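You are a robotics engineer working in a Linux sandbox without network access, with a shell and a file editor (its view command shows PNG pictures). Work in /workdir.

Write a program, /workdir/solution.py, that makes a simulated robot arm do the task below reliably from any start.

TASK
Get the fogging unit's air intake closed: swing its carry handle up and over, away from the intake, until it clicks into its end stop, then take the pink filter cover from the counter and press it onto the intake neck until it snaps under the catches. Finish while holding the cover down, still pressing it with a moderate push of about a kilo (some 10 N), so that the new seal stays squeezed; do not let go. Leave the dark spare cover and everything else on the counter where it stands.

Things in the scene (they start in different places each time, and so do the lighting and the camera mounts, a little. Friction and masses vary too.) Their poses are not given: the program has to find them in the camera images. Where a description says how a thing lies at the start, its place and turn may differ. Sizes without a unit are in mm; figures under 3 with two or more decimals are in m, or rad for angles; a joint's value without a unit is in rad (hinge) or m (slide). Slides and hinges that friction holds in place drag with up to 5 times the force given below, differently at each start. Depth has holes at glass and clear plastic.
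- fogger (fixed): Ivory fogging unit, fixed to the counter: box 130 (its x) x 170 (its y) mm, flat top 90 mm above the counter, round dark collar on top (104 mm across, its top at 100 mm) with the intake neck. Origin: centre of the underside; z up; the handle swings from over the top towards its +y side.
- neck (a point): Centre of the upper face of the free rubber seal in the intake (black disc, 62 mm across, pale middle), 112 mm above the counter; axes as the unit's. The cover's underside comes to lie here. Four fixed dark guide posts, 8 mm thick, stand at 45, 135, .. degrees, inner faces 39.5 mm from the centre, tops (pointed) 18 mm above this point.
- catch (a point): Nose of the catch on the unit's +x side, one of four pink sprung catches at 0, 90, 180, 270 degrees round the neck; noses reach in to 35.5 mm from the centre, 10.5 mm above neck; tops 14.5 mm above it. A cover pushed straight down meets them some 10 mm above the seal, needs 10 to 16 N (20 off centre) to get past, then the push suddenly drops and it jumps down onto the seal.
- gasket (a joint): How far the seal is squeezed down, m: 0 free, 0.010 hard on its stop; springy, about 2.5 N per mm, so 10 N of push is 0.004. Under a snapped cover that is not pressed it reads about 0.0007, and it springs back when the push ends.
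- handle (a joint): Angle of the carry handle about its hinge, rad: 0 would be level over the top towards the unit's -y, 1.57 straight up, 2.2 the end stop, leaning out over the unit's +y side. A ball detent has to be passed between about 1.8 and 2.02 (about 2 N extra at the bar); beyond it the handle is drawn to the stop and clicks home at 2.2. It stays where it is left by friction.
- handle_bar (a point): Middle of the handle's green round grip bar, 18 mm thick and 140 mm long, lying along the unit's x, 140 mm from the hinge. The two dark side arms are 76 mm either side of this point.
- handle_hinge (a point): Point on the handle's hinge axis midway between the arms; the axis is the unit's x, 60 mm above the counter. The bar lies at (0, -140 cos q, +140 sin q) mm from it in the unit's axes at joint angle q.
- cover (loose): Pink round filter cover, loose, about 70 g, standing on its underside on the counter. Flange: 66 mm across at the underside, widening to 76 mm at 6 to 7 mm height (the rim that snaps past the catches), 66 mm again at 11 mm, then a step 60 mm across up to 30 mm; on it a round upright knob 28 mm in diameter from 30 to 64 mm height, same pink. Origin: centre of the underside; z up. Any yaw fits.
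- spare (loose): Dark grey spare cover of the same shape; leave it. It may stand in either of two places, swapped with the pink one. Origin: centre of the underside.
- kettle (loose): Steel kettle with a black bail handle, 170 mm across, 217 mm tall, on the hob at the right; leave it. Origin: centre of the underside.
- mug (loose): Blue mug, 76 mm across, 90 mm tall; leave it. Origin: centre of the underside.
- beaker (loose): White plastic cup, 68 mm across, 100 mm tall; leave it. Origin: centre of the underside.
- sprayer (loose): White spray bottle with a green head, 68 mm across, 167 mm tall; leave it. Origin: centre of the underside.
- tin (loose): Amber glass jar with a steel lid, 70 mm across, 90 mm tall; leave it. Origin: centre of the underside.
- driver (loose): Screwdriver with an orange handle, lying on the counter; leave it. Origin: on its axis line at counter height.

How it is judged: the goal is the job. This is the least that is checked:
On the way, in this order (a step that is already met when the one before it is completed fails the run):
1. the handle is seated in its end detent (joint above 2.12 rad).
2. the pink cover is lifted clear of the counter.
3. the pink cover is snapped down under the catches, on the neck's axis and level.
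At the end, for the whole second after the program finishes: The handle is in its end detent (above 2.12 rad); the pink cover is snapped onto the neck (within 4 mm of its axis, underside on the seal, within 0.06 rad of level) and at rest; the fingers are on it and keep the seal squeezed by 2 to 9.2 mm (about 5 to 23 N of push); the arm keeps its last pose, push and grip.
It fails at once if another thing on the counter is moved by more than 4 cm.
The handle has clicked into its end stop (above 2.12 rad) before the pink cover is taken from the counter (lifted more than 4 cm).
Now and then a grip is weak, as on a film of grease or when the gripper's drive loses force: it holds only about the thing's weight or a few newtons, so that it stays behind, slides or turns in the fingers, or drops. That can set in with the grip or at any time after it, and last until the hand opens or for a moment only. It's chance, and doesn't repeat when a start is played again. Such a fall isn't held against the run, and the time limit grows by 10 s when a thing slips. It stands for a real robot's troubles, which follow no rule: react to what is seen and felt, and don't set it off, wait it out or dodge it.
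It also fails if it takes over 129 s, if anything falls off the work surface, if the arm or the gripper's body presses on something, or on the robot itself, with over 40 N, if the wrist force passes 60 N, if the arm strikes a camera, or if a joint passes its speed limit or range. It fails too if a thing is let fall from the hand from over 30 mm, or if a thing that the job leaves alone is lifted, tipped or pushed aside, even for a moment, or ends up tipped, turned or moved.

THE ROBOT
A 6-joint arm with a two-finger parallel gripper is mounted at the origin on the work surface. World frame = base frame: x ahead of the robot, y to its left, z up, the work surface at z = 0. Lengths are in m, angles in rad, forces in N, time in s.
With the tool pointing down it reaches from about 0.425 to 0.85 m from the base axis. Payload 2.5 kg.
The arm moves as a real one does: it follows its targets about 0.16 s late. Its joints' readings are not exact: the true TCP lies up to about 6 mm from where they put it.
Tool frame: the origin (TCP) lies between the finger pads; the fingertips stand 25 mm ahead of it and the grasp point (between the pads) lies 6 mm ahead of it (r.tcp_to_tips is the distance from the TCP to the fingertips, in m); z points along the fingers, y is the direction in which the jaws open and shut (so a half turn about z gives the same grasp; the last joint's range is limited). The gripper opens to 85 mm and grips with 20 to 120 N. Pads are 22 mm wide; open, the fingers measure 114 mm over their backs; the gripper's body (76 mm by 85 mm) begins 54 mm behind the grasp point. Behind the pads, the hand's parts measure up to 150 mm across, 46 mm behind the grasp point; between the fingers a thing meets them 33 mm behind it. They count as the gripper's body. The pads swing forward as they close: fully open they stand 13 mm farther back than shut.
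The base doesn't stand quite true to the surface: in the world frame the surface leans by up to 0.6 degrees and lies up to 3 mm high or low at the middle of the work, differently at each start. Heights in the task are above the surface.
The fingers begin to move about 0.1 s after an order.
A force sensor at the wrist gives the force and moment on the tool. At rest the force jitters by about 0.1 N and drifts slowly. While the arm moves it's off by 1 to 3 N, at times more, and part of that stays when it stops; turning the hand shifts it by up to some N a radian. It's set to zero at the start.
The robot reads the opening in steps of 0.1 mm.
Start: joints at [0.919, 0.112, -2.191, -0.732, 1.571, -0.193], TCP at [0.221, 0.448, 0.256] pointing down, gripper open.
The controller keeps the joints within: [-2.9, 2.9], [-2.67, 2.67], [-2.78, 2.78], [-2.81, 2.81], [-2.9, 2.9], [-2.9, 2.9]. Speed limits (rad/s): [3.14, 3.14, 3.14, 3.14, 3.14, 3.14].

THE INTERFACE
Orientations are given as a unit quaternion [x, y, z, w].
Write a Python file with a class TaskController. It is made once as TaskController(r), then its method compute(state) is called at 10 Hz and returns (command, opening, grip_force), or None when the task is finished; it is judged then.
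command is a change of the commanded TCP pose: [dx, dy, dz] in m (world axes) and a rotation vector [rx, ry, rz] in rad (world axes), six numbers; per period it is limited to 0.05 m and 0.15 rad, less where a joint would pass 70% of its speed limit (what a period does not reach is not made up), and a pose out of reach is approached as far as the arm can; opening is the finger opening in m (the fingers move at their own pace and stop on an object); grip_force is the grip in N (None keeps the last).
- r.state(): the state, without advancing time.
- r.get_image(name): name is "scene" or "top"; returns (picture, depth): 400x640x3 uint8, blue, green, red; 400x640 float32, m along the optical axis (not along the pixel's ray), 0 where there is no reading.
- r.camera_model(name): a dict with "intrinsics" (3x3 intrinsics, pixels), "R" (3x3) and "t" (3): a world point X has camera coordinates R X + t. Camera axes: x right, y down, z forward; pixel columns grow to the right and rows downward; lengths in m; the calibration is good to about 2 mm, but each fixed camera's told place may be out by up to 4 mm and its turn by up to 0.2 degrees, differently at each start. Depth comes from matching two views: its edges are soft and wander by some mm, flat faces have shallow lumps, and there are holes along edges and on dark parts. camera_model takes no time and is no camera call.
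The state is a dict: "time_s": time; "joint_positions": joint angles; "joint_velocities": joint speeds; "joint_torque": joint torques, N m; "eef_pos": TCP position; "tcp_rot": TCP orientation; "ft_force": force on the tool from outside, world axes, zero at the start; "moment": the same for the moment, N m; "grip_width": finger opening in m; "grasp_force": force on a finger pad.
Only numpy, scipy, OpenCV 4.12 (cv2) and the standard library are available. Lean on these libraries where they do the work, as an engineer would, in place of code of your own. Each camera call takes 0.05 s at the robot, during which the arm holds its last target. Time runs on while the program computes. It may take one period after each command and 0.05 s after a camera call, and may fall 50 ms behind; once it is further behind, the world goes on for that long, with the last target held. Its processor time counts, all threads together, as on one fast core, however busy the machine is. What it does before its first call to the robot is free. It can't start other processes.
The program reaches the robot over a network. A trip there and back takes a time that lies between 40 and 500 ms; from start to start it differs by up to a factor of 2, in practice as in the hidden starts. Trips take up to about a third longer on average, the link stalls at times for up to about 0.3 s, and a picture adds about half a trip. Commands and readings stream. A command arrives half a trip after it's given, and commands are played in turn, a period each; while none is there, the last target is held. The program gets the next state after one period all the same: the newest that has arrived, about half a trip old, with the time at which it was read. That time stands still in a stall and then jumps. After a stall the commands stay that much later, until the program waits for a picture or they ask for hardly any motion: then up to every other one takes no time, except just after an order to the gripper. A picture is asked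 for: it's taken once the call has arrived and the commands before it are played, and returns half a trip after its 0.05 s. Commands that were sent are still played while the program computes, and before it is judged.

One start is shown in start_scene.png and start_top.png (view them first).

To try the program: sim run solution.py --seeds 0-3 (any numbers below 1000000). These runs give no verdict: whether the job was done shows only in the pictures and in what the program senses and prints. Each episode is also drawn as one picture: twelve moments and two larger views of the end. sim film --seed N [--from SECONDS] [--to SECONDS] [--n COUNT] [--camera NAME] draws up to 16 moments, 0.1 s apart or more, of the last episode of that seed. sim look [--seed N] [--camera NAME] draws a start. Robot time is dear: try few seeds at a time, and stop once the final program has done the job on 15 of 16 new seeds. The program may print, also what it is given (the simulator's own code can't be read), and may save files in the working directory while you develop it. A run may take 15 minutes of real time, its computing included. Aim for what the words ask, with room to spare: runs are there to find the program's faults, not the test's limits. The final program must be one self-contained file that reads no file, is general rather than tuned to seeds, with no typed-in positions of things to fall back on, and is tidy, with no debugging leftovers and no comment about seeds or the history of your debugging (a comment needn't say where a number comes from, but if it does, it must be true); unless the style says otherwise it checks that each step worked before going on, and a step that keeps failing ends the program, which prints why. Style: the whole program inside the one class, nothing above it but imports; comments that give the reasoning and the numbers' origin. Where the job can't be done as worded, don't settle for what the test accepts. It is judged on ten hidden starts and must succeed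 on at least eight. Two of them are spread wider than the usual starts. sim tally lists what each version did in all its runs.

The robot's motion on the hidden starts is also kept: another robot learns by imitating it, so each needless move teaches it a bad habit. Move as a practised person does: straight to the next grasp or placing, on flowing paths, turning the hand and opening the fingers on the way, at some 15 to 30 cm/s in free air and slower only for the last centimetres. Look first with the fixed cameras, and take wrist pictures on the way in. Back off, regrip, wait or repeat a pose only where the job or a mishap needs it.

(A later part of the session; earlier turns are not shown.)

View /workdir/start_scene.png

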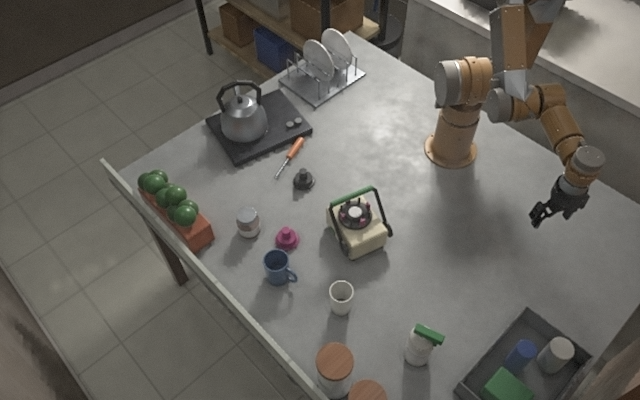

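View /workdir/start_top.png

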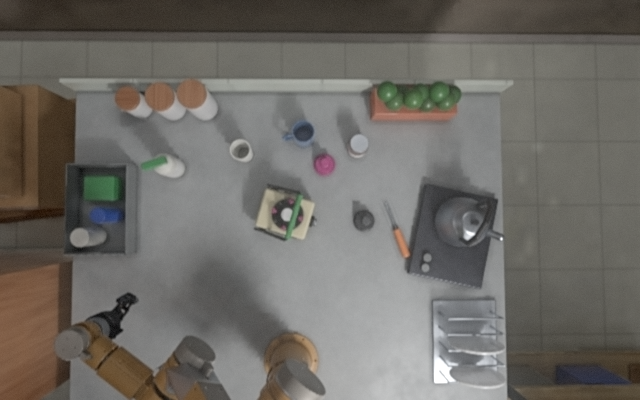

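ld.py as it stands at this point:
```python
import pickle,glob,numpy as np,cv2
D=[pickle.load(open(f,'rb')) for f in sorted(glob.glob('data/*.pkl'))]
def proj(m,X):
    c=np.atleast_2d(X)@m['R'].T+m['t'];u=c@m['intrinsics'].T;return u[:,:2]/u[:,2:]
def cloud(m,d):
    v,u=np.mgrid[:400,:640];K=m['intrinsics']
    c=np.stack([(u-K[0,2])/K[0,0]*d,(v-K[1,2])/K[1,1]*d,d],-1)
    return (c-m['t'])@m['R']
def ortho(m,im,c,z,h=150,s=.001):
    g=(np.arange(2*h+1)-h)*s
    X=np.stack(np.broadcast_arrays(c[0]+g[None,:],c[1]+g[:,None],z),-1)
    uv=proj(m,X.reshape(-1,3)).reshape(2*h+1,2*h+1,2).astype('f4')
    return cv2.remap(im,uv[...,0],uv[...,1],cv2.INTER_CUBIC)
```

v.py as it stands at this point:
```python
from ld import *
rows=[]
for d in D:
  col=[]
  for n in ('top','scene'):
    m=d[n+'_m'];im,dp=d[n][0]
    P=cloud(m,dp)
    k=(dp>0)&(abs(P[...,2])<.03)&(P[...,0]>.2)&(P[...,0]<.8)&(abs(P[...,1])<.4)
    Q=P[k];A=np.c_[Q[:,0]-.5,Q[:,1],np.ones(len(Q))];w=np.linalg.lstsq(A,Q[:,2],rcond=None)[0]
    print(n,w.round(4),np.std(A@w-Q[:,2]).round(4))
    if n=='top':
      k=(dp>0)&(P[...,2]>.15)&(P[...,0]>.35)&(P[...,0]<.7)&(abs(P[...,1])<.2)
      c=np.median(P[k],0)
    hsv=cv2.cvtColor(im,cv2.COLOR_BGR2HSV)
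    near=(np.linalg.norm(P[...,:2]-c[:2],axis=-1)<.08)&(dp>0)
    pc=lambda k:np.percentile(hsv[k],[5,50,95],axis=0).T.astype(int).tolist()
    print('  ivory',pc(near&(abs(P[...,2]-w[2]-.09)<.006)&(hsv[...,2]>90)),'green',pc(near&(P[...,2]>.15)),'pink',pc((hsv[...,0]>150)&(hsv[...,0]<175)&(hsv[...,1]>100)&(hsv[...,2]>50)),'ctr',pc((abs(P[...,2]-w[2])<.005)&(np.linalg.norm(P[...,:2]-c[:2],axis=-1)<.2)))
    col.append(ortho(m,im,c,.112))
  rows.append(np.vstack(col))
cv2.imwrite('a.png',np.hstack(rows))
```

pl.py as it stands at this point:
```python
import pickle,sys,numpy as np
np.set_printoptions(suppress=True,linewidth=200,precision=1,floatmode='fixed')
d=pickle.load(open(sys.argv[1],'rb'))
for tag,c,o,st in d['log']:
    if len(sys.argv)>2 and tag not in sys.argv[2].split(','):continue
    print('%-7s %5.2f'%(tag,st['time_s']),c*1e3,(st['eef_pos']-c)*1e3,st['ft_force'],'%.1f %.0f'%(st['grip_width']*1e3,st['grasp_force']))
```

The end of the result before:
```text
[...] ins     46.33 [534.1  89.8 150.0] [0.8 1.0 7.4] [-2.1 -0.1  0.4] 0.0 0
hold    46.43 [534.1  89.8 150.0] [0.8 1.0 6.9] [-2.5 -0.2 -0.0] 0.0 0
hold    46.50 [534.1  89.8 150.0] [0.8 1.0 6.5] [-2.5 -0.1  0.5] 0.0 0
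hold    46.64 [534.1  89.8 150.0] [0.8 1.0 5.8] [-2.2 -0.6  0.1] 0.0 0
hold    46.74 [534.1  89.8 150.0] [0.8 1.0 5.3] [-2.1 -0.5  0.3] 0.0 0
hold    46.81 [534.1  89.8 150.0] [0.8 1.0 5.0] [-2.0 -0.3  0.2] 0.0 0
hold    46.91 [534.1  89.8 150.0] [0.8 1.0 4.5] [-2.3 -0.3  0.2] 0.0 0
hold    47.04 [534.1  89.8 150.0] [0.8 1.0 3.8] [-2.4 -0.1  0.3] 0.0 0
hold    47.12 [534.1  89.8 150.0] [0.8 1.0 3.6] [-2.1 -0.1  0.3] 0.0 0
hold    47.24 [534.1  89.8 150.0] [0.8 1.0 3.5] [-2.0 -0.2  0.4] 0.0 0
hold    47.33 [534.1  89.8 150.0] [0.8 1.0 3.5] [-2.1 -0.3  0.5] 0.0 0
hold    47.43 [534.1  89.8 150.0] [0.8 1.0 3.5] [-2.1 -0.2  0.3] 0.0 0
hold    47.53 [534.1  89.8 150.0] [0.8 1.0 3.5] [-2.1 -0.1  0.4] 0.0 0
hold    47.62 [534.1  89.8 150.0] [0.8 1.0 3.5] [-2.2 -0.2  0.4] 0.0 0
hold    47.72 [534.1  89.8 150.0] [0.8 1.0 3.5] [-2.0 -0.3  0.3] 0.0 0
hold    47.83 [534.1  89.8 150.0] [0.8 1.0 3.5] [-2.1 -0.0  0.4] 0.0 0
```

```bash
cd /workdir; cat > v.py <<'E'
import pickle,glob,cv2,numpy as np
from ld import proj
from scipy.spatial.transform import Rotation as Rot
np.set_printoptions(suppress=True,precision=4)
rows=[]
for f in sorted(glob.glob('log/p_*')):
    d=pickle.load(open(f,'rb'));r=[]
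    for v in d['pics']:
        print(v['tag'],v['name'],v['st']['time_s'],v['st']['eef_pos']-v['cmd'],(Rot.from_quat(v['st']['tcp_rot'])*Rot.from_matrix(v['rot']).inv()).as_rotvec(),v['st']['moment'])
        if v['tag'] and v['name']=='scene':
            u,w=proj(v,v['cmd']-[0,0,.02])[0].astype(int);r.append(cv2.resize(v['im'][w-36:w+36,u-36:u+36],(360,360),interpolation=cv2.INTER_CUBIC))
    rows.append(np.hstack(r))
cv2.imwrite('a.png',np.vstack(rows))
E
python3 v.py; python3 pl.py log/p_0.535_0.090.pkl lift | head -20;  python3 pl.py log/p_0.535_0.018.pkl lift; python3 pl.py log/p_0.535_0.018.pkl fly | head -8
```

View /workdir/a.png

```text
 top 0.2583 [-0. -0. -0.] [-0.0001  0.     -0.    ] [0.0068 0.0032 0.002 ]
 scene 0.6083 [0.     0.     0.0001] [ 0.0001 -0.0001  0.    ] [-0.0026  0.0035  0.0001]
arc scene 9.9333 [0.0023 0.0034 0.0065] [-0.0082 -0.0137 -0.0001] [-0.3896  0.2853 -0.0564]
tocover scene 18.925 [0.0025 0.0034 0.0071] [-0.0029 -0.0154  0.0002] [-0.0807 -0.0592 -0.0206]
close scene 27.2 [0.0038 0.0023 0.008 ] [-0.0063 -0.021  -0.0003] [-0.1445 -0.1697 -0.032 ]
close top 27.5917 [0.0038 0.0023 0.0079] [-0.0063 -0.0209 -0.0003] [-0.1475 -0.1761 -0.0319]
hover scene 32.7333 [0.0025 0.0032 0.0067] [-0.0032 -0.0163 -0.0002] [-0.0759 -0.0493 -0.0258]
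hover top 33.0917 [0.0025 0.0033 0.0067] [-0.0033 -0.0163 -0.0001] [-0.0802 -0.0482 -0.0377]
hold scene 43.875 [0.0067 0.0038 0.0122] [-0.0027 -0.0321  0.0006] [-0.0974  1.7821 -0.0621]
 top 0.4167 [0. 0. 0.] [ 0. -0. -0.] [-0.0004 -0.0007 -0.0001]
 scene 0.9333 [0. 0. 0.] [ 0. -0. -0.] [-0.0036  0.0013  0.0011]
arc scene 10.3333 [0.0006 0.0011 0.0033] [ 0.0004 -0.009  -0.0001] [-0.3038  0.0547 -0.0093]
tocover scene 20.85 [0.001  0.0009 0.004 ] [-0.0022 -0.01   -0.    ] [-0.0176  0.0242 -0.0173]
close scene 28.9333 [0.0019 0.0002 0.0047] [-0.0043 -0.0129 -0.0001] [-0.0757  0.0114 -0.013 ]
close top 29.5583 [0.0019 0.0002 0.0047] [-0.0043 -0.0128 -0.    ] [-0.0734  0.0014 -0.0071]
hover scene 36.2667 [0.0008 0.0009 0.0035] [-0.0018 -0.0093 -0.0002] [-0.0137  0.0102 -0.0109]
hover top 36.9417 [0.0008 0.001  0.0035] [-0.0019 -0.0094 -0.0001] [-0.012   0.0188 -0.0175]
hold scene 48.5917 [0.0008 0.001  0.0035] [-0.0018 -0.0094 -0.0001] [-0.0049  0.0166 -0.0183]
lift    28.24 [ 570.4 -238.3   55.2] [1.9 0.2 3.6] [-1.9 -0.3  5.9] 27.9 4
lift    29.64 [ 570.4 -238.3   58.5] [1.9 0.2 0.3] [-1.9 -0.2  5.8] 27.9 4
lift    29.77 [ 570.4 -238.3   63.7] [ 1.9  0.3 -5.0] [-1.8 -0.1  5.8] 27.9 4
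lift    29.87 [ 570.4 -238.3   70.6] [  1.9   0.2 -11.9] [-1.8 -0.2  6.1] 27.9 4
lift    29.94 [ 570.4 -238.3   79.0] [  1.9   0.2 -20.3] [-1.8 -0.2  6.0] 27.9 4
lift    30.04 [ 570.4 -238.3   88.6] [  1.9   0.2 -29.8] [-1.2 -0.4  6.0] 27.9 4
lift    30.16 [ 570.4 -238.3   99.1] [  1.1   0.5 -40.3] [-2.1 -1.0  2.5] 27.9 2
lift    30.27 [ 570.4 -238.3  110.3] [ -0.3   1.6 -50.3] [-2.1 -0.1 -0.8] 27.9 1
lift    30.37 [ 570.4 -238.3  122.0] [  0.2   1.4 -57.0] [-1.2  0.1 -0.2] 27.9 2
lift    30.43 [ 570.4 -238.3  134.0] [  0.4   1.2 -65.0] [-0.9 -0.2 -0.7] 27.8 3
lift    30.52 [ 570.4 -238.3  146.0] [  0.6   1.1 -69.4] [-2.1 -0.6 -0.8] 27.8 3
lift    30.65 [ 570.4 -238.3  157.7] [  0.7   1.0 -69.8] [-2.2  0.5  0.4] 27.6 3
lift    30.73 [ 570.4 -238.3  168.9] [  0.8   0.9 -72.6] [-2.7  0.2 -0.2] 21.6 0
lift    30.84 [ 570.4 -238.3  179.4] [  0.9   1.0 -71.4] [-2.4 -0.7  0.1] 4.1 0
lift    30.98 [ 570.4 -238.3  189.0] [  0.4   1.2 -66.2] [-1.5 -0.8 -0.7] 0.0 0
lift    31.06 [ 570.4 -238.3  197.4] [ -0.1   1.5 -65.1] [-2.4  0.1 -0.4] 0.0 0
lift    31.16 [ 570.4 -238.3  204.3] [ -0.0   1.5 -60.0] [-2.5 -0.4 -0.7] 0.0 0
lift    31.27 [ 570.4 -238.3  209.5] [  0.1   1.5 -52.7] [-1.1  0.3  0.6] 0.0 0
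lift    31.37 [ 570.4 -238.3  212.8] [ -0.2   1.6 -45.4] [-2.1  0.5  1.4] 0.0 0
lift    31.44 [ 570.4 -238.3  214.0] [ -0.2   1.6 -38.5] [-2.3  0.0  1.2] 0.0 0
lift    26.62 [ 411.8 -136.4   53.7] [3.8 2.3 6.8] [ 3.3 -3.6  8.1] 27.0 41
lift    27.72 [ 411.8 -136.4   57.0] [3.8 2.3 3.5] [ 3.1 -3.3  7.9] 27.0 41
lift    27.80 [ 411.8 -136.4   62.2] [ 3.8  2.3 -1.8] [ 3.1 -3.3  8.1] 27.0 41
lift    27.90 [ 411.8 -136.4   69.1] [ 3.8  2.3 -8.7] [ 3.1 -3.5  7.9] 27.0 41
lift    28.02 [ 411.8 -136.4   77.5] [  3.3   2.7 -17.1] [ 3.1 -2.3  3.0] 27.0 41
lift    28.11 [ 411.8 -136.4   87.1] [  2.0   3.5 -26.0] [ 2.0 -1.9 -1.1] 27.0 41
lift    28.22 [ 411.8 -136.4   97.6] [  2.0   3.4 -32.8] [ 1.8 -1.4 -0.9] 27.0 41
lift    28.31 [ 411.8 -136.4  108.8] [  2.2   3.4 -38.9] [ 2.0 -1.8 -0.9] 27.0 41
lift    28.38 [ 411.8 -136.4  120.5] [  2.3   3.3 -45.4] [ 2.7 -1.9 -0.5] 27.0 41
lift    28.42 [ 411.8 -136.4  132.5] [  2.3   3.3 -54.8] [ 1.2 -2.1  0.2] 27.0 41
lift    28.42 [ 411.8 -136.4  144.5] [  2.3   3.3 -66.7] [ 1.2 -2.1  0.2] 27.0 41
lift    28.68 [ 411.8 -136.4  156.2] [  2.1   3.4 -55.1] [ 2.4 -2.5  0.1] 27.0 41
lift    28.78 [ 411.8 -136.4  167.4] [  2.8   3.1 -55.2] [ 1.8 -2.3  1.2] 27.0 41
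lift    28.91 [ 411.8 -136.4  177.9] [  1.4   3.7 -61.9] [ 1.8 -2.2 -1.8] 27.0 41
lift    29.02 [ 411.8 -136.4  187.5] [  0.6   4.3 -62.9] [ 2.8 -1.6 -0.2] 27.0 41
lift    29.12 [ 411.8 -136.4  195.9] [  0.8   4.1 -59.7] [ 3.5 -1.8 -0.3] 27.0 41
lift    29.17 [ 411.8 -136.4  202.8] [  0.8   4.2 -60.7] [ 3.6 -2.9 -0.5] 27.0 41
lift    29.30 [ 411.8 -136.4  208.0] [  0.8   4.2 -50.3] [ 1.2 -2.3  0.3] 27.0 41
lift    29.42 [ 411.8 -136.4  211.3] [  0.6   4.3 -40.6] [ 2.1 -2.4  0.7] 27.0 41
lift    29.49 [ 411.8 -136.4  212.5] [  0.6   4.4 -33.8] [ 1.9 -1.1 -0.6] 27.0 41
lift    29.61 [ 412.5 -135.6  212.4] [ -0.2   3.6 -22.4] [ 1.8 -0.6 -1.4] 27.0 41
lift    29.72 [ 414.5 -133.1  212.2] [ -2.3   1.2 -13.0] [ 2.2 -1.8 -1.2] 27.0 41
lift    29.82 [ 417.6 -129.3  211.9] [-5.5 -2.6 -5.1] [ 2.5 -0.9 -0.3] 27.0 41
lift    29.93 [ 421.7 -124.1  211.5] [-9.5 -7.8  0.6] [ 2.7 -1.3 -1.3] 27.0 41
lift    30.02 [ 426.7 -117.8  210.9] [-13.7 -14.6   5.2] [ 2.1 -1.8 -0.2] 27.0 41
lift    30.10 [ 432.6 -110.6  210.3] [-19.1 -22.1   7.3] [ 2.1 -2.2  0.0] 27.0 41
lift    30.15 [ 439.0 -102.4  209.6] [-25.3 -30.3   8.4] [ 1.8 -2.5 -0.3] 27.0 41
lift    30.15 [446.1 -93.7 208.9] [-32.4 -39.1   9.1] [ 1.8 -2.5 -0.3] 27.0 41
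lift    30.41 [453.5 -84.4 208.1] [-34.2 -42.1  10.6] [ 2.9 -2.4 -0.6] 27.0 41
lift    30.49 [461.3 -74.7 207.3] [-38.9 -47.6  10.6] [ 2.2 -1.6 -0.6] 27.0 41
lift    30.62 [469.3 -64.7 206.4] [-40.6 -50.0  10.9] [ 1.5 -2.5 -0.8] 27.0 41
lift    30.72 [477.3 -54.7 205.6] [-42.8 -52.9  11.2] [ 0.9 -1.6 -1.1] 27.0 41
lift    30.80 [485.2 -44.8 204.7] [-45.4 -56.3  11.5] [ 1.8 -1.7 -0.6] 27.0 41
lift    30.92 [493.0 -35.1 203.9] [-45.1 -56.1  11.5] [ 2.4 -2.5 -0.7] 27.0 41
lift    31.00 [500.4 -25.8 203.1] [-46.5 -57.8  11.7] [ 1.7 -1.7  0.0] 27.0 41
lift    31.10 [507.5 -17.0 202.4] [-45.8 -57.1  11.6] [ 2.1 -2.6  0.0] 27.0 41
lift    31.22 [514.0  -8.9 201.7] [-43.0 -53.9  11.6] [ 2.9 -1.9 -0.2] 27.0 41
lift    31.31 [519.8  -1.7 201.1] [-41.2 -52.2  11.7] [ 2.7 -1.1 -1.2] 27.0 41
lift    31.41 [524.8   4.6 200.5] [-38.5 -48.5  11.3] [ 2.0 -2.4  0.0] 27.0 41
lift    31.52 [529.0   9.8 200.1] [-34.4 -43.2  10.6] [ 1.5 -2.1  0.5] 27.0 41
lift    31.62 [532.1  13.6 199.8] [-30.1 -37.7  10.1] [ 1.9 -2.0 -0.1] 27.0 41
lift    31.71 [534.0  16.1 199.6] [-25.6 -32.0   9.5] [ 1.4 -1.6 -0.8] 27.0 41
lift    31.82 [534.7  16.9 199.5] [-19.3 -24.0   8.8] [ 3.3 -1.6 -0.3] 27.0 41
lift    31.82 [534.7  16.9 199.5] [-19.3 -24.0   8.8] [ 3.3 -1.6 -0.3] 27.0 41
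lift    32.02 [534.7  16.9 199.5] [-7.9 -9.8  7.6] [ 1.9 -1.5 -0.1] 27.0 41
lift    32.08 [534.7  16.9 199.5] [-5.8 -7.0  7.4] [ 2.4 -1.4 -0.2] 27.0 41
lift    32.21 [534.7  16.9 199.5] [-1.2 -1.3  6.9] [ 2.5 -2.0 -0.6] 27.0 41
fly      0.00 [220.9 443.3 249.7] [-2.0  1.6 -0.1] [0.0 0.0 0.0] 85.4 0
fly      0.81 [226.6 438.7 250.0] [-7.7  6.4 -0.3] [-0.0 -0.2  0.2] 85.4 0
fly      0.94 [235.5 431.4 250.5] [-16.6  13.6  -0.8] [-0.2 -0.3  0.2] 85.4 0
fly      1.03 [247.1 421.9 251.1] [-28.2  23.1  -1.4] [0.0 0.0 0.2] 85.4 0
fly      1.12 [260.9 410.5 251.8] [-41.3  34.1  -2.0] [-0.6  0.5 -0.3] 76.6 0
fly      1.21 [276.4 397.8 252.6] [-53.3  45.6  -0.6] [ 0.2  1.1 -0.3] 63.9 0
fly      1.31 [293.1 384.1 253.5] [-62.6  55.8   1.7] [-1.5  0.9  0.2] 60.0 0
fly      1.43 [310.6 369.8 254.4] [-67.8  60.8   2.4] [-0.0 -0.5 -0.3] 60.0 0
```

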